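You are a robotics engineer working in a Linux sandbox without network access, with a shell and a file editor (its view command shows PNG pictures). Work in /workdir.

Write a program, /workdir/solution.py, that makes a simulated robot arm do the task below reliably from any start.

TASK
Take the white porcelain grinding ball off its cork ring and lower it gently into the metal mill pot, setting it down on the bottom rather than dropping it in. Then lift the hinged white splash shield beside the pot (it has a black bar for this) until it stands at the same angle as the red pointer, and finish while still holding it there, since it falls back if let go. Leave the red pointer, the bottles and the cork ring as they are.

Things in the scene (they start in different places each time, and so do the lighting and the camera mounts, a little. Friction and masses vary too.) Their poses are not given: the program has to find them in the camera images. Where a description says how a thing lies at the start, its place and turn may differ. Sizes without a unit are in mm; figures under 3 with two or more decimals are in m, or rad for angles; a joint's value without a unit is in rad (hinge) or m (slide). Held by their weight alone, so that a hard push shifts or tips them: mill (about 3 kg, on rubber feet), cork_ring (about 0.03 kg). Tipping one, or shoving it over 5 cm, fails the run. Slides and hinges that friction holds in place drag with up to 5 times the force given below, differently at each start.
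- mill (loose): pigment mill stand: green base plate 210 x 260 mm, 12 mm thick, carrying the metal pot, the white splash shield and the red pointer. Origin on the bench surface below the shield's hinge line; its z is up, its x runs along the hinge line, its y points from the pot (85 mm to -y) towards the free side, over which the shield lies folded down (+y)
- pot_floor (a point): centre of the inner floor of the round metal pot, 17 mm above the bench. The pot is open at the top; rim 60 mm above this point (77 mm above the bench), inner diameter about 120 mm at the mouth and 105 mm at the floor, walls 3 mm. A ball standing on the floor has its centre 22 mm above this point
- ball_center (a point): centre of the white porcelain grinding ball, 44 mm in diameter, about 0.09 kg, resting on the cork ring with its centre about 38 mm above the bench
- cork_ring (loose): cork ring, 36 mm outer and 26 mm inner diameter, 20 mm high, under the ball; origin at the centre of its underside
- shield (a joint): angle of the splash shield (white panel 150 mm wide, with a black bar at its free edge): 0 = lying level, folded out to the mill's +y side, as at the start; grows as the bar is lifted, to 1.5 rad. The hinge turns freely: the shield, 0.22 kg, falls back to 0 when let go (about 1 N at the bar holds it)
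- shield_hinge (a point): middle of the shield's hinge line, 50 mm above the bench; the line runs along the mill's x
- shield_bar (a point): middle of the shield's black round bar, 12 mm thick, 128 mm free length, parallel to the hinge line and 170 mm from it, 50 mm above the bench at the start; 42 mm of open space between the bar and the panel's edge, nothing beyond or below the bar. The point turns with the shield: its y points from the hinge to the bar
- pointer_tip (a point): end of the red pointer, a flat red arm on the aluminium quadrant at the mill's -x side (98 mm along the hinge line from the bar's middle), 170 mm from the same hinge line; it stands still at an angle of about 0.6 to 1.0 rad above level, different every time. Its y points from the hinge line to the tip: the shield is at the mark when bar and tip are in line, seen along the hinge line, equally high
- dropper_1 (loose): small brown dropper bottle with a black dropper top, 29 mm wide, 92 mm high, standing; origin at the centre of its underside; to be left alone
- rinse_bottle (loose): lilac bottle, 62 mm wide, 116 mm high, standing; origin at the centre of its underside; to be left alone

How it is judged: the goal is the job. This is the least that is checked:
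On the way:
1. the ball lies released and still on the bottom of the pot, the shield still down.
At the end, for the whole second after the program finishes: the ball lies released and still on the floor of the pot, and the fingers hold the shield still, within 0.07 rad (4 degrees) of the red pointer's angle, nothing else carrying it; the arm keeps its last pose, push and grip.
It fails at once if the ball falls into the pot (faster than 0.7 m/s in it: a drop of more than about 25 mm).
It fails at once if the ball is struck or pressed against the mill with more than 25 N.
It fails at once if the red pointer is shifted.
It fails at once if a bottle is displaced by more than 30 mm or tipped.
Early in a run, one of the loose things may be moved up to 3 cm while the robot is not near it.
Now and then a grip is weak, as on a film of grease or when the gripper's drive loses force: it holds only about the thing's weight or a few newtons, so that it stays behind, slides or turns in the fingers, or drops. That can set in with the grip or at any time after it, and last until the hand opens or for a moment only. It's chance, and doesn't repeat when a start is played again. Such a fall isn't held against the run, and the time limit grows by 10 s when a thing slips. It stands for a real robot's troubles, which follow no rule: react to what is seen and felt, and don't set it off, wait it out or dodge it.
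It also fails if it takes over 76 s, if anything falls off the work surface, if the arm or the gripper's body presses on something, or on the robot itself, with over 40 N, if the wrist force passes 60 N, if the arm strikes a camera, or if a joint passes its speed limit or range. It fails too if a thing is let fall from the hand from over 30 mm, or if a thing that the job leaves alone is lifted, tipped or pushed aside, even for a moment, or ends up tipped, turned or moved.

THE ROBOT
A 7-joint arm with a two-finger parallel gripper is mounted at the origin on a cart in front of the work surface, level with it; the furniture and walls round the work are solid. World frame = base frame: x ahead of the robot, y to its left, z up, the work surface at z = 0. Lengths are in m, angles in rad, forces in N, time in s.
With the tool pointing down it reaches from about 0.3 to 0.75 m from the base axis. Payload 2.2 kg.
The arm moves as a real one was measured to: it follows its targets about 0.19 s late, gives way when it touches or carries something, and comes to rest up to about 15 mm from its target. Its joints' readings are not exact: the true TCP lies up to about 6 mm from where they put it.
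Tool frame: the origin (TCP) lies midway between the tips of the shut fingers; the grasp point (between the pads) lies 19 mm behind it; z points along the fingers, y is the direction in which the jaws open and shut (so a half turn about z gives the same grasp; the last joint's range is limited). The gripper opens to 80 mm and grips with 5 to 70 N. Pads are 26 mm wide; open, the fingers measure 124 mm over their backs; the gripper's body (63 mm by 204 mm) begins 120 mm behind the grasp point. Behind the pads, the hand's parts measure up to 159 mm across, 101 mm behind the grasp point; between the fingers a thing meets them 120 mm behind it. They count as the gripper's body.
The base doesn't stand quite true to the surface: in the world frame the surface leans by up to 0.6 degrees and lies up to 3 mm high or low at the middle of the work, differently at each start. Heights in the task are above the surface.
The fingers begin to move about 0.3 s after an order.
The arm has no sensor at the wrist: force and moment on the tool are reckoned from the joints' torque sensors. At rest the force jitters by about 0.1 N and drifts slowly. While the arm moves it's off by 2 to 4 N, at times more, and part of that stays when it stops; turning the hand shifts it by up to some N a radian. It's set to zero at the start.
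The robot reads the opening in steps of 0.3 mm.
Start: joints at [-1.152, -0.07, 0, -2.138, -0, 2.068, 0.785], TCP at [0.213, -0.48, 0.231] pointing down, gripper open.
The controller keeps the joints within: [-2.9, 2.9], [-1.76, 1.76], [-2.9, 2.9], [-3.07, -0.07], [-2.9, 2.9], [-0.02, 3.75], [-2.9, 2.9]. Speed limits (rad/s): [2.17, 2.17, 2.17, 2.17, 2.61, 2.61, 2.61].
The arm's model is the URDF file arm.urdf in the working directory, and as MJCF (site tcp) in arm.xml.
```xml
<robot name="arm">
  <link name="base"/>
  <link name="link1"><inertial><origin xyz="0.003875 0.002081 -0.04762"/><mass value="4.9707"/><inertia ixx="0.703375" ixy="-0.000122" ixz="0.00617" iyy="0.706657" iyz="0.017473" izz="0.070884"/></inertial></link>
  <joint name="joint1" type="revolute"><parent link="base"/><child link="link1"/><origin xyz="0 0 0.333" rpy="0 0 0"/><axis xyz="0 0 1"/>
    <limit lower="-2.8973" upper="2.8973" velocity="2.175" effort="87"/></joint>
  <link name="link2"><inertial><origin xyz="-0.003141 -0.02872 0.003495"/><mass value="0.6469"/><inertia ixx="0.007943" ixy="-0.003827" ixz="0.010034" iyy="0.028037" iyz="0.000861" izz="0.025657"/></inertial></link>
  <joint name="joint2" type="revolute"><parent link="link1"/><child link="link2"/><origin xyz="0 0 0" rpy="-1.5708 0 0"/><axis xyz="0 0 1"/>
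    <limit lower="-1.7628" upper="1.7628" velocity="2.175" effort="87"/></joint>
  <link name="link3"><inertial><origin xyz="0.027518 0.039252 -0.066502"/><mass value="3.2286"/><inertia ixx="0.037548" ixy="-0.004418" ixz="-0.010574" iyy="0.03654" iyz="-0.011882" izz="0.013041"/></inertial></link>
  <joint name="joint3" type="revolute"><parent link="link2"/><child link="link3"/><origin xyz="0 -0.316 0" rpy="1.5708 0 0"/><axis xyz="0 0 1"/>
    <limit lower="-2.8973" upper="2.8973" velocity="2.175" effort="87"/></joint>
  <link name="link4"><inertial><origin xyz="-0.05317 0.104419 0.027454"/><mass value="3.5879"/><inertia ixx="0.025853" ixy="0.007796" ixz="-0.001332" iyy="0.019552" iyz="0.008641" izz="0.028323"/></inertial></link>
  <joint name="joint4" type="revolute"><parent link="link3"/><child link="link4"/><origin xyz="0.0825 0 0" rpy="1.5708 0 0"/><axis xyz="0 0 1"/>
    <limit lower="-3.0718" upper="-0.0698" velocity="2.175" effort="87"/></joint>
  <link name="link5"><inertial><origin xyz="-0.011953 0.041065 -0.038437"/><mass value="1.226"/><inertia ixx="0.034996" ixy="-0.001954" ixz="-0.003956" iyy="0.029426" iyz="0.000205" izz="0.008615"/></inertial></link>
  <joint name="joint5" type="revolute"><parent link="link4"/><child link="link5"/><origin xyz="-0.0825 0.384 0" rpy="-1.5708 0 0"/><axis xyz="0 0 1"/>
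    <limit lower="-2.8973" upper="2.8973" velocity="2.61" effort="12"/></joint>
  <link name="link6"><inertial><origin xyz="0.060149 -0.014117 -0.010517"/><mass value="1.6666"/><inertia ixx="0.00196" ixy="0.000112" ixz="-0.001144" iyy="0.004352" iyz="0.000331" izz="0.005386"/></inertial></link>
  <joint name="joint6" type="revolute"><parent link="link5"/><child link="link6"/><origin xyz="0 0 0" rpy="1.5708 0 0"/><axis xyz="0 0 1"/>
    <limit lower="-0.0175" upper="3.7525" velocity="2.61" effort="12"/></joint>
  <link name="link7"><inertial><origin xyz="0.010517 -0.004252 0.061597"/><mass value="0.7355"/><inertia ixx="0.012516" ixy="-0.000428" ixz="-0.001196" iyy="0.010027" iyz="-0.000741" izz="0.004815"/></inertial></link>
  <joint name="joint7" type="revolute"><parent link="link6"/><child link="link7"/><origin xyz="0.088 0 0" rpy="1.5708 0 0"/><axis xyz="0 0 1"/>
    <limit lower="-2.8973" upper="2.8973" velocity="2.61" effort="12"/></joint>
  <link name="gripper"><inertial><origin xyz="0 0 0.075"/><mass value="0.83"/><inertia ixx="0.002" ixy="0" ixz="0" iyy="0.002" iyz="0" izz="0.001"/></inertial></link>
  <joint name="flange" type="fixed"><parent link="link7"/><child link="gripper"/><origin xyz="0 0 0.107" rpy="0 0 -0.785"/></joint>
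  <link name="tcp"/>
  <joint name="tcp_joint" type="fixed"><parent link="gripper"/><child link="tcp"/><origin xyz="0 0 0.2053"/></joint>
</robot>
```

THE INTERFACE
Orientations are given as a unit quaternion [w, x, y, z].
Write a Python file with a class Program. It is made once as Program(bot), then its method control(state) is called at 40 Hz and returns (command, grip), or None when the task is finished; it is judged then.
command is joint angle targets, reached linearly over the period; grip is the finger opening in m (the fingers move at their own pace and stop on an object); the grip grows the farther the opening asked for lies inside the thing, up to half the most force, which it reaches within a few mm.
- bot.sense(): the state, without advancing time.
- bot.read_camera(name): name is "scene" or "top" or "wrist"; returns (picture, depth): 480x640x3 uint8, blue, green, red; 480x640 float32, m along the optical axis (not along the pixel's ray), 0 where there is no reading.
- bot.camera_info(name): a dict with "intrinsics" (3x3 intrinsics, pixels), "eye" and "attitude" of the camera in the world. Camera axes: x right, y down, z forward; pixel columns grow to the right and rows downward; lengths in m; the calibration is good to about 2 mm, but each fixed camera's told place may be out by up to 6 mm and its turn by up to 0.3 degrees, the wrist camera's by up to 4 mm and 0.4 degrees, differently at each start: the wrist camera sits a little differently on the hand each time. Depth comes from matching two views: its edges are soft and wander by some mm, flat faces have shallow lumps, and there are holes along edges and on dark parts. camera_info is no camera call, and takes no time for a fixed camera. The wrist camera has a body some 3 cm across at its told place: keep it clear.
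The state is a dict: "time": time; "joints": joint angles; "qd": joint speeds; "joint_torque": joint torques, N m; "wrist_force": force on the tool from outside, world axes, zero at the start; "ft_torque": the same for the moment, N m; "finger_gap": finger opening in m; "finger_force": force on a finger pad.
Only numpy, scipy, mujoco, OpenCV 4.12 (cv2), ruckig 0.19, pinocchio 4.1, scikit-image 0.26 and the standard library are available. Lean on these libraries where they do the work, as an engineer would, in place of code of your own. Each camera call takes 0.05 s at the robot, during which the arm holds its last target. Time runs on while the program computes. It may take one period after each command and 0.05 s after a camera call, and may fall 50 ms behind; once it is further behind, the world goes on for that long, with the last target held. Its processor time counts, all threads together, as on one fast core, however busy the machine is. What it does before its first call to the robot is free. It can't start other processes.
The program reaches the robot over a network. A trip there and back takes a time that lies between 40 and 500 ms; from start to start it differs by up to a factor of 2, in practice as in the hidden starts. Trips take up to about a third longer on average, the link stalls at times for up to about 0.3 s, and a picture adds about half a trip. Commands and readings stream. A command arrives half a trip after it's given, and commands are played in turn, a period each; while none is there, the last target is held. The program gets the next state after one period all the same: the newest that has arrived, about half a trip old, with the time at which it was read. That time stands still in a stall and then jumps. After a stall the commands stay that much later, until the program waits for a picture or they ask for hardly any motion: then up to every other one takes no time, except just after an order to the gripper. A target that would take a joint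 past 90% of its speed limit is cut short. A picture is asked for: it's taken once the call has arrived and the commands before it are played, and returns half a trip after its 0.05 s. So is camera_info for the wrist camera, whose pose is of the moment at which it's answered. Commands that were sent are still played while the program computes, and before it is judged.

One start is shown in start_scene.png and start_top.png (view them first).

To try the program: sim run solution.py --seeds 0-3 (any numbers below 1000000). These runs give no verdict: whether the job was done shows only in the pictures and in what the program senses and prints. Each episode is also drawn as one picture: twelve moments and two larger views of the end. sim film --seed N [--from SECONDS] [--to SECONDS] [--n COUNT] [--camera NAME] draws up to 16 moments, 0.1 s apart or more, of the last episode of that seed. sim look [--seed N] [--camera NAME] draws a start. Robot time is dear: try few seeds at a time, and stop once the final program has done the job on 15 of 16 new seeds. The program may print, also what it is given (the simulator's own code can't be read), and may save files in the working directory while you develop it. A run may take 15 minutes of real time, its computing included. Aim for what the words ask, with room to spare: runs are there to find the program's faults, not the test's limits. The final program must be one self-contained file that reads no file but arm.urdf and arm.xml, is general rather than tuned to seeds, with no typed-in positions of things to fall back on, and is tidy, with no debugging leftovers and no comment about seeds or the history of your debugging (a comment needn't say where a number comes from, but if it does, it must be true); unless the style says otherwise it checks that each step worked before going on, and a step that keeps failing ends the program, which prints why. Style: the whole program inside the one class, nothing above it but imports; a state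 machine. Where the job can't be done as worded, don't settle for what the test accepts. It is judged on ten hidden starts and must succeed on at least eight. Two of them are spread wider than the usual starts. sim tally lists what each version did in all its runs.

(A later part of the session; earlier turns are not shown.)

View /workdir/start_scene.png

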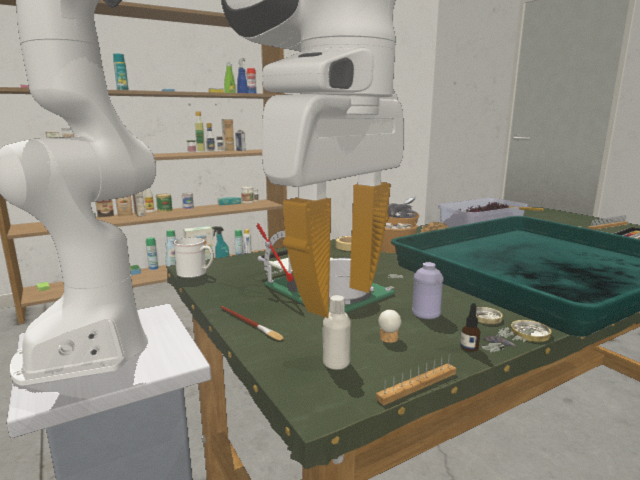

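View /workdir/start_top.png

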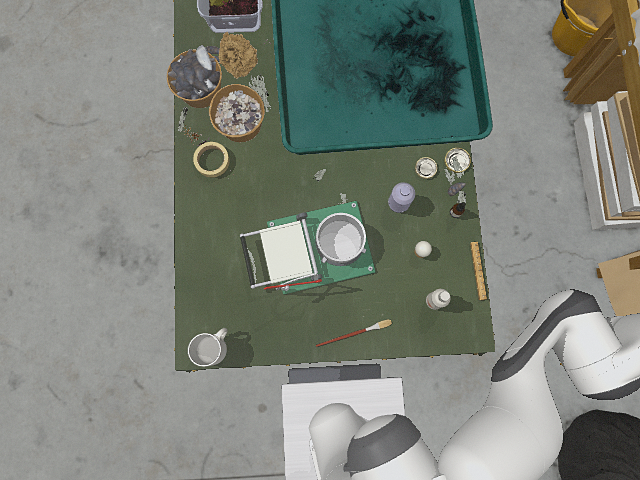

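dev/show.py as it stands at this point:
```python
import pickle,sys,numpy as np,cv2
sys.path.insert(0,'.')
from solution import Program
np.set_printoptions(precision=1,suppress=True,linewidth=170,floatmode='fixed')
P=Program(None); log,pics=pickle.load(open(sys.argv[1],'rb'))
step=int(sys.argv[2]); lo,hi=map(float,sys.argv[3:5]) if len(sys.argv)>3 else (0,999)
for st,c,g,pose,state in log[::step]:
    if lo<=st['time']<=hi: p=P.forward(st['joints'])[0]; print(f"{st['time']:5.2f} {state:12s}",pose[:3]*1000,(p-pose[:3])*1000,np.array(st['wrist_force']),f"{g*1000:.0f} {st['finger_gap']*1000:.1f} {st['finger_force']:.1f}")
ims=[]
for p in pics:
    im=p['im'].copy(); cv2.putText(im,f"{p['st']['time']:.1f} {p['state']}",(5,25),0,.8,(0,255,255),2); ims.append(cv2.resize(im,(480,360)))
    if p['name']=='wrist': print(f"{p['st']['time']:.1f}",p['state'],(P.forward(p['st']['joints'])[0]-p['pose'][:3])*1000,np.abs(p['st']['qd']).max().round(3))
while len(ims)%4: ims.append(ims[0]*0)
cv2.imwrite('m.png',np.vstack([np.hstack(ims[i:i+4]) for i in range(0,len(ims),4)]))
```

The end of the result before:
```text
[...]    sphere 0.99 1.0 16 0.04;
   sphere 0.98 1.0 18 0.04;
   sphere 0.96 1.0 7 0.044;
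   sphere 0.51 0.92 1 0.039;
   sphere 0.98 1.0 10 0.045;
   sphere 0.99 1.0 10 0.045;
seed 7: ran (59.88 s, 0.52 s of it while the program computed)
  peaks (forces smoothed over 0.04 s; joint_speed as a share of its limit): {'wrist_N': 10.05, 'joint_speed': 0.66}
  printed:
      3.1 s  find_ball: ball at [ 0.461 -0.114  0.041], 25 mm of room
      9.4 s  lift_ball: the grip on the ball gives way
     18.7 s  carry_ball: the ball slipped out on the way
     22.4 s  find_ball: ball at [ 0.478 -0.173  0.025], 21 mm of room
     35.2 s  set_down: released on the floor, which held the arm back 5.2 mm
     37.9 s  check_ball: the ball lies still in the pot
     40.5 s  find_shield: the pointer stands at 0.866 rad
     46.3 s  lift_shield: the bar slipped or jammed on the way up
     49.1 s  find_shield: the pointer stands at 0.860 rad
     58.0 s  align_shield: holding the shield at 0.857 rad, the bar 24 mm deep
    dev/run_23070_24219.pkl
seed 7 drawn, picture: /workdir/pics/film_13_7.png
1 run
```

```bash
cd /workdir; python3 dev/show.py dev/run_23070_24219.pkl 5 9 36 | awk '$2!="approach_ball"' | head -120
```

View /workdir/m.png

```text
 9.00 lift_ball    [ 459.2 -113.5   84.4] [  0.2   0.7 -31.8] [-2.3  2.1 -2.3] 34 40.0 35.0
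 9.11 lift_ball    [ 459.2 -113.5  100.7] [  0.6   0.5 -31.0] [-2.6  1.5 -2.4] 34 40.0 35.0
 9.22 lift_ball    [ 459.2 -113.5  108.7] [  0.7   0.5 -20.9] [-0.8  0.5 -1.6] 34 41.7 4.7
 9.37 lift_ball    [ 459.2 -113.5  109.8] [ 0.6  0.5 -4.7] [-2.4 -0.1 -1.3] 34 43.3 0.6
 9.50 put_back     [ 459.2 -113.5  108.5] [0.3 0.5 1.9] [-2.7  1.5  0.8] 34 43.3 0.5
 9.62 put_back     [ 459.2 -113.5   99.9] [ 0.4  0.5 10.6] [-2.4  1.8  1.2] 34 43.3 0.0
 9.75 put_back     [ 459.2 -113.5   83.2] [ 0.9  0.4 25.3] [-2.8  1.2  2.4] 34 43.3 0.0
 9.88 put_back     [ 459.2 -113.5   65.2] [ 1.1  0.4 31.9] [-1.4  0.5  2.2] 34 43.3 0.0
10.00 put_back     [ 459.2 -113.5   53.4] [ 0.9  0.4 24.7] [-1.1  1.5  1.5] 34 43.3 0.0
10.12 put_back     [ 459.2 -113.5   50.4] [ 0.9  0.5 10.1] [-2.1  1.4  2.0] 34 43.3 1.7
10.24 put_back     [ 459.2 -113.5   50.2] [ 6.7 -2.9  9.2] [-0.7 -0.2  3.6] 34 43.3 1.9
10.38 put_back     [ 459.2 -113.5   48.3] [ 6.9 -3.0 11.2] [-1.7  0.3  3.3] 34 43.3 2.0
10.50 put_back     [ 459.2 -113.5   44.7] [ 6.6 -2.9 14.5] [-1.5  0.4  4.8] 34 43.3 2.5
10.62 put_back     [ 459.2 -113.5   40.9] [ 7.5 -3.2 17.3] [-0.8 -1.0  7.4] 34 43.3 3.9
10.72 put_back     [ 459.2 -113.5   37.2] [ 9.1 -3.7 20.7] [-1.5 -2.3  8.4] 34 43.3 4.0
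10.87 put_back     [ 459.2 -113.5   33.4] [11.1 -4.6 23.5] [-1.4 -2.6  9.9] 34 43.3 4.8
11.00 put_back     [ 459.2 -113.5   29.7] [ 6.5 -3.5 19.4] [-0.0  2.2  0.6] 34 43.3 0.1
11.12 put_back     [ 459.2 -113.5   26.2] [ 1.7 -2.2 12.0] [-1.0  0.5  0.2] 34 43.3 0.4
11.25 put_back     [ 459.2 -113.5   24.7] [ 0.2 -1.8  5.4] [-1.5  0.9  1.0] 34 43.3 0.5
11.37 put_back     [ 459.2 -113.5   24.7] [ 0.1 -1.8  2.3] [ 0.0 -0.2  1.0] 34 43.3 0.5
11.37 put_back     [ 459.2 -113.5   24.7] [ 0.1 -1.8  2.3] [ 0.0 -0.2  1.0] 34 43.3 0.5
11.88 put_back     [ 459.2 -113.5   24.7] [ 0.1 -1.8  2.0] [ 0.7 -0.9  0.7] 66 43.3 0.5
11.93 put_back     [ 459.2 -113.5   24.7] [ 0.1 -1.8  2.0] [ 0.8 -0.9  0.7] 66 43.3 0.5
12.12 put_back     [ 459.2 -113.5   24.7] [ 0.1 -1.8  2.0] [ 0.8 -1.2  0.8] 66 43.3 0.5
12.25 put_back     [ 459.2 -113.5   24.7] [ 0.1 -1.8  2.0] [ 1.1 -1.8 -0.2] 66 45.9 0.0
12.38 put_back     [ 459.2 -113.5   24.7] [ 0.1 -1.8  2.0] [ 0.7 -1.6 -0.1] 66 57.4 0.0
12.50 grasp_ball   [ 459.2 -113.5   24.7] [ 0.1 -1.8  2.0] [ 0.4 -1.6  0.1] 66 65.1 0.0
12.62 grasp_ball   [ 459.2 -113.5   24.7] [ 0.1 -1.8  2.0] [ 0.6 -1.0  0.1] 66 65.9 0.0
12.96 grasp_ball   [ 458.8 -113.4   24.5] [ 0.5 -1.8  2.2] [ 0.7 -0.9  0.2] 66 65.9 0.0
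13.07 grasp_ball   [ 455.6 -113.0   23.3] [ 3.7 -2.3  3.4] [ 0.7 -0.7  0.1] 66 65.9 0.0
13.21 grasp_ball   [ 452.2 -112.4   21.9] [ 5.4 -2.4  3.7] [ 0.6 -0.5  0.5] 66 65.9 0.0
13.32 grasp_ball   [ 451.6 -112.3   21.6] [ 2.1 -1.6  1.4] [-1.2 -0.2  0.2] 66 65.9 0.0
13.46 grasp_ball   [ 451.6 -112.3   21.6] [-0.7 -0.9 -0.4] [-1.2  0.7  0.9] 66 65.9 0.0
13.79 grasp_ball   [ 451.6 -112.3   21.7] [-0.5 -0.9 -0.3] [-1.0  0.3  1.0] 66 65.9 0.0
13.92 grasp_ball   [ 452.0 -112.8   23.0] [-0.9 -0.4 -1.6] [-0.9  0.4  1.1] 66 65.9 0.0
14.04 grasp_ball   [ 452.3 -113.2   23.9] [-1.1 -0.1 -2.3] [-0.8  0.5  0.5] 66 65.9 0.0
14.16 grasp_ball   [ 452.3 -113.2   23.9] [-0.3 -0.3 -0.6] [-2.1 -0.7  0.0] 66 65.9 0.0
14.28 grasp_ball   [ 452.3 -113.2   23.9] [ 0.1 -0.4  0.0] [-3.2 -0.6  0.2] 34 65.9 0.0
14.60 grasp_ball   [ 452.3 -113.2   23.9] [ 0.1 -0.4  0.0] [-3.3 -1.0  0.1] 34 65.9 0.0
14.73 grasp_ball   [ 452.3 -113.2   23.9] [ 0.1 -0.4  0.0] [-3.2 -1.1  0.1] 34 65.9 0.0
14.86 grasp_ball   [ 452.3 -113.2   23.9] [ 0.1 -0.4  0.1] [-3.2 -1.2  0.2] 34 65.9 0.0
14.96 grasp_ball   [ 452.3 -113.2   23.9] [ 0.1 -0.4  0.0] [-3.0 -1.2 -0.1] 34 60.6 0.0
15.11 grasp_ball   [ 452.3 -113.2   23.9] [ 0.1 -0.4  0.1] [-3.3 -1.3 -0.0] 34 46.2 0.0
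15.22 grasp_ball   [ 452.3 -113.2   23.9] [ 0.1 -0.4  0.0] [-3.1 -1.5  0.1] 34 40.0 35.0
15.35 lift_ball    [ 452.3 -113.2   24.0] [ 0.1 -0.4 -0.1] [-3.1 -1.5  0.3] 34 38.7 30.8
15.47 lift_ball    [ 452.3 -113.2   25.9] [ 0.1 -0.4 -1.9] [-3.1 -1.4  0.2] 34 39.0 24.9
15.60 lift_ball    [ 452.3 -113.2   29.1] [ 0.2 -0.4 -4.8] [-3.2 -1.1 -1.0] 34 39.0 24.8
15.73 lift_ball    [ 452.3 -113.2   30.8] [-0.1 -0.3 -4.2] [-2.5 -0.9 -1.9] 34 39.0 24.8
15.86 lift_ball    [ 452.3 -113.2   30.9] [-0.2 -0.3 -1.3] [-2.6  2.1 -1.0] 34 39.0 24.8
15.97 lift_ball    [ 452.3 -113.2   30.9] [-0.2 -0.3 -0.3] [-2.1  1.7 -1.1] 34 39.0 24.8
16.32 lift_ball    [ 452.3 -113.2   31.6] [-0.2 -0.3 -1.0] [-1.9  1.7 -1.4] 34 39.0 24.8
16.43 lift_ball    [ 452.3 -113.2   38.3] [-0.3 -0.3 -7.7] [-2.1  1.7 -1.3] 34 39.0 24.8
16.55 lift_ball    [ 452.3 -113.2   53.8] [ -0.3  -0.3 -21.9] [-2.3  2.2 -2.9] 34 39.0 24.8
16.69 lift_ball    [ 452.3 -113.2   72.4] [ -0.3  -0.3 -29.1] [-1.5  1.2 -4.4] 34 39.0 24.8
16.81 lift_ball    [ 452.3 -113.2   90.9] [  0.3  -0.4 -30.0] [-0.8  0.1 -1.8] 34 39.0 24.8
16.94 lift_ball    [ 452.3 -113.2  104.7] [  0.6  -0.5 -22.7] [-2.9 -1.5 -1.4] 34 39.0 24.8
17.07 lift_ball    [ 452.3 -113.2  109.5] [ 0.5 -0.4 -9.9] [-2.2  1.5 -0.8] 34 39.0 24.8
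17.18 carry_ball   [ 452.3 -113.1  109.8] [ 0.1 -0.4 -0.9] [-2.3  1.1 -0.2] 34 39.0 24.8
17.32 carry_ball   [ 455.1 -108.6  109.8] [-3.2 -4.7  0.4] [-1.3  0.7 -0.6] 34 39.0 24.8
17.44 carry_ball   [465.2 -92.6 109.8] [-13.1 -20.3   0.4] [-1.5 -0.1 -1.0] 34 39.0 24.8
17.57 carry_ball   [481.0 -67.6 109.8] [-24.3 -38.1   0.3] [-3.1 -0.4 -0.4] 34 39.0 24.8
17.69 carry_ball   [497.7 -41.1 109.8] [-28.0 -44.6   0.1] [-1.5 -1.4 -2.0] 34 39.0 24.8
17.82 carry_ball   [514.3 -14.7 109.8] [-27.2 -44.4   0.2] [-2.0  0.4 -1.8] 34 39.5 17.6
17.94 carry_ball   [530.3  10.6 109.8] [-25.7 -43.4   0.5] [-2.5  0.2  0.2] 34 48.1 0.0
18.07 carry_ball   [541.0  27.5 109.8] [-19.3 -35.0   2.0] [-2.1  0.5  0.1] 34 49.9 0.0
18.18 carry_ball   [544.2  32.6 109.8] [ -8.9 -18.9   2.9] [-0.7  1.1  0.4] 34 49.9 0.0
18.32 carry_ball   [544.3  32.8 109.8] [ 0.5 -2.6  2.9] [-1.2  2.0  0.3] 34 40.0 0.0
18.44 carry_ball   [544.3  32.8 109.8] [ 1.1 -0.3  2.6] [-2.4 -0.8  0.9] 34 34.4 0.0
18.76 recover_ball [544.3  32.8 110.8] [ 1.0 -0.2  1.6] [-2.6 -0.3  0.7] 34 33.9 0.0
18.90 recover_ball [544.3  32.8 120.9] [ 1.0 -0.2 -8.6] [-2.4 -0.2  0.5] 34 33.9 0.0
19.02 recover_ball [544.3  32.8 146.3] [  0.5  -0.2 -31.8] [-1.6 -0.8 -2.4] 34 33.9 0.0
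19.15 recover_ball [544.3  32.8 181.7] [  0.4  -0.2 -51.5] [-1.4 -0.4 -3.2] 34 33.9 0.0
19.27 recover_ball [544.3  32.8 215.7] [  1.0  -0.2 -55.7] [-1.2  1.7 -1.1] 34 33.9 0.0
19.39 recover_ball [544.3  32.8 237.5] [  1.5  -0.1 -39.3] [-1.8 -0.3  0.9] 34 33.9 0.0
19.50 recover_ball [544.3  32.8 244.6] [  1.3  -0.1 -19.2] [-2.2  1.1 -0.7] 34 33.9 0.0
19.65 recover_ball [544.2  32.8 245.1] [ 0.7 -0.2 -1.2] [-3.7  2.3  0.9] 80 33.9 0.0
19.77 recover_ball [540.2  32.6 248.5] [ 4.3  0.0 -3.1] [-2.1  1.3 -0.7] 80 33.9 0.0
19.90 recover_ball [525.9  31.7 260.6] [ 18.3   0.9 -14.9] [-1.8  1.3 -0.8] 80 33.9 0.0
20.02 recover_ball [505.5  30.5 277.9] [ 32.2   1.7 -27.1] [-0.2 -0.2 -1.6] 80 33.9 0.0
20.15 recover_ball [487.8  29.4 292.9] [ 32.3   1.7 -26.8] [-0.8  1.2 -1.3] 80 41.7 0.0
20.25 recover_ball [480.1  28.9 299.4] [ 22.7   1.2 -17.5] [-1.0  0.8 -0.3] 80 51.3 0.0
20.40 recover_ball [479.4  28.9 300.0] [ 3.5  0.0 -0.6] [-3.1  1.0  1.6] 80 66.2 0.0
20.52 recover_ball [479.4  28.9 300.0] [-0.8 -0.2  2.2] [-1.7  0.6  1.7] 80 77.4 0.0
20.88 find_ball    [479.3  28.5 299.9] [-1.8  0.1  0.8] [-1.7  0.9  1.1] 80 80.1 0.0
20.99 find_ball    [477.0  21.6 297.8] [0.5 7.0 2.9] [-1.7  0.9  1.2] 80 80.1 0.0
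21.12 find_ball    [470.2   1.2 291.5] [ 7.4 26.1  8.7] [-2.2  1.4  1.3] 80 80.1 0.0
21.25 find_ball    [459.0 -32.5 281.1] [15.7 48.1 14.8] [-1.4  3.1  0.8] 80 80.1 0.0
21.38 find_ball    [445.9 -72.1 269.0] [20.5 61.2 18.3] [-1.0  3.5  1.0] 80 80.1 0.0
21.50 find_ball    [ 433.4 -109.5  257.5] [20.6 60.3 17.9] [-1.2  2.0  0.8] 80 80.1 0.0
21.62 find_ball    [ 424.6 -136.0  249.4] [16.2 46.5 13.6] [-1.4  0.8 -0.1] 80 80.1 0.0
21.75 find_ball    [ 420.5 -148.3  245.6] [ 9.0 24.8  7.0] [-1.6  0.3 -0.6] 80 80.1 0.0
21.86 find_ball    [ 419.9 -150.2  245.0] [3.4 8.5 2.1] [-0.5 -0.3  0.3] 80 80.1 0.0
21.99 find_ball    [ 419.9 -150.2  245.0] [ 0.7  0.3 -0.3] [-0.8  0.3 -0.1] 80 80.1 0.0
24.31 grasp_ball   [ 478.2 -172.9   54.7] [-0.0 -0.5  4.1] [-1.6  0.6  0.3] 66 65.9 0.0
24.46 grasp_ball   [ 478.2 -172.9   54.7] [ 0.0 -0.5 -0.5] [-2.2 -0.5 -0.8] 66 65.9 0.0
24.82 grasp_ball   [ 478.2 -172.9   54.3] [ 0.1 -0.6 -0.0] [-2.0 -0.6 -0.7] 66 65.9 0.0
24.93 grasp_ball   [ 478.1 -172.7   50.0] [ 0.2 -0.7  4.3] [-1.6 -0.7 -0.8] 66 65.9 0.0
25.07 grasp_ball   [ 477.9 -172.4   41.0] [ 0.3 -1.1 12.5] [-2.8 -0.8  1.0] 66 65.9 0.0
25.19 grasp_ball   [ 477.8 -172.0   31.0] [ 0.2 -1.1 16.6] [-2.3  0.9  0.0] 66 65.9 0.0
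25.32 grasp_ball   [ 477.6 -171.5   21.0] [-0.1 -0.7 15.7] [-1.9  1.7  1.7] 66 65.9 0.0
25.44 grasp_ball   [ 477.5 -171.2   12.4] [-0.1 -0.5 14.7] [-2.0  0.8  1.8] 66 65.9 0.0
25.57 grasp_ball   [ 477.4 -171.0    8.9] [-0.2 -0.2  8.1] [-1.1  0.3  1.8] 66 65.9 0.0
25.70 grasp_ball   [ 477.4 -171.0    8.6] [-0.3 -0.0  1.8] [-1.1  0.9  0.2] 66 65.9 0.0
25.82 grasp_ball   [ 477.4 -171.0    8.6] [-0.3 -0.0  0.5] [-1.7  0.8  0.7] 66 65.9 0.0
26.15 grasp_ball   [ 477.4 -171.0    8.6] [-0.2 -0.0  0.5] [-2.1  0.8  0.3] 34 65.9 0.0
26.25 grasp_ball   [ 477.4 -171.0    8.6] [-0.2 -0.0  0.5] [-2.1  0.7  0.3] 34 65.9 0.0
26.40 grasp_ball   [ 477.4 -171.0    8.6] [-0.2 -0.0  0.5] [-2.0  0.8  0.2] 34 65.9 0.0
26.52 grasp_ball   [ 477.4 -171.0    8.6] [-0.2 -0.0  0.5] [-2.0  0.9  0.2] 34 65.9 0.0
26.65 grasp_ball   [ 477.4 -171.0    8.6] [-0.2 -0.0  0.5] [-1.9  0.8  0.2] 34 56.1 0.0
26.77 grasp_ball   [ 477.4 -171.0    8.6] [-0.2 -0.0  0.5] [-2.0  0.5  0.3] 34 43.8 0.2
26.90 grasp_ball   [ 477.4 -171.0    8.6] [-0.2 -0.0  0.5] [-1.6  0.6  0.4] 34 38.2 35.0
27.02 lift_ball    [ 477.4 -171.0    8.7] [-0.2 -0.0  0.4] [-1.6  0.8  0.4] 34 38.2 35.0
27.14 lift_ball    [ 477.4 -171.0   10.6] [-0.2 -0.0 -1.4] [-1.7  0.8  0.3] 34 38.2 35.0
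27.25 lift_ball    [ 477.4 -171.0   13.8] [-0.1 -0.0 -4.5] [-1.6  0.6 -1.2] 34 38.2 35.0
27.40 lift_ball    [ 477.4 -171.0   15.5] [-0.5  0.1 -4.2] [-1.7  0.9 -2.4] 34 38.2 35.0
27.52 lift_ball    [ 477.4 -171.0   15.6] [-0.5  0.1 -1.5] [-2.3  1.3 -2.7] 34 38.2 35.0
27.64 lift_ball    [ 477.4 -171.0   15.6] [-0.5  0.1 -0.6] [-1.9  0.6 -1.8] 34 38.2 35.0
27.97 lift_ball    [ 477.4 -171.0   16.3] [-0.5  0.1 -1.3] [-1.6  0.2 -1.8] 34 38.2 35.0
28.09 lift_ball    [ 477.4 -171.0   23.0] [-0.6  0.1 -8.0] [-1.9  0.3 -1.7] 34 38.2 35.0
28.21 lift_ball    [ 477.4 -171.0   38.5] [ -0.6   0.1 -22.3] [-1.5  0.8 -2.0] 34 38.2 35.0
```

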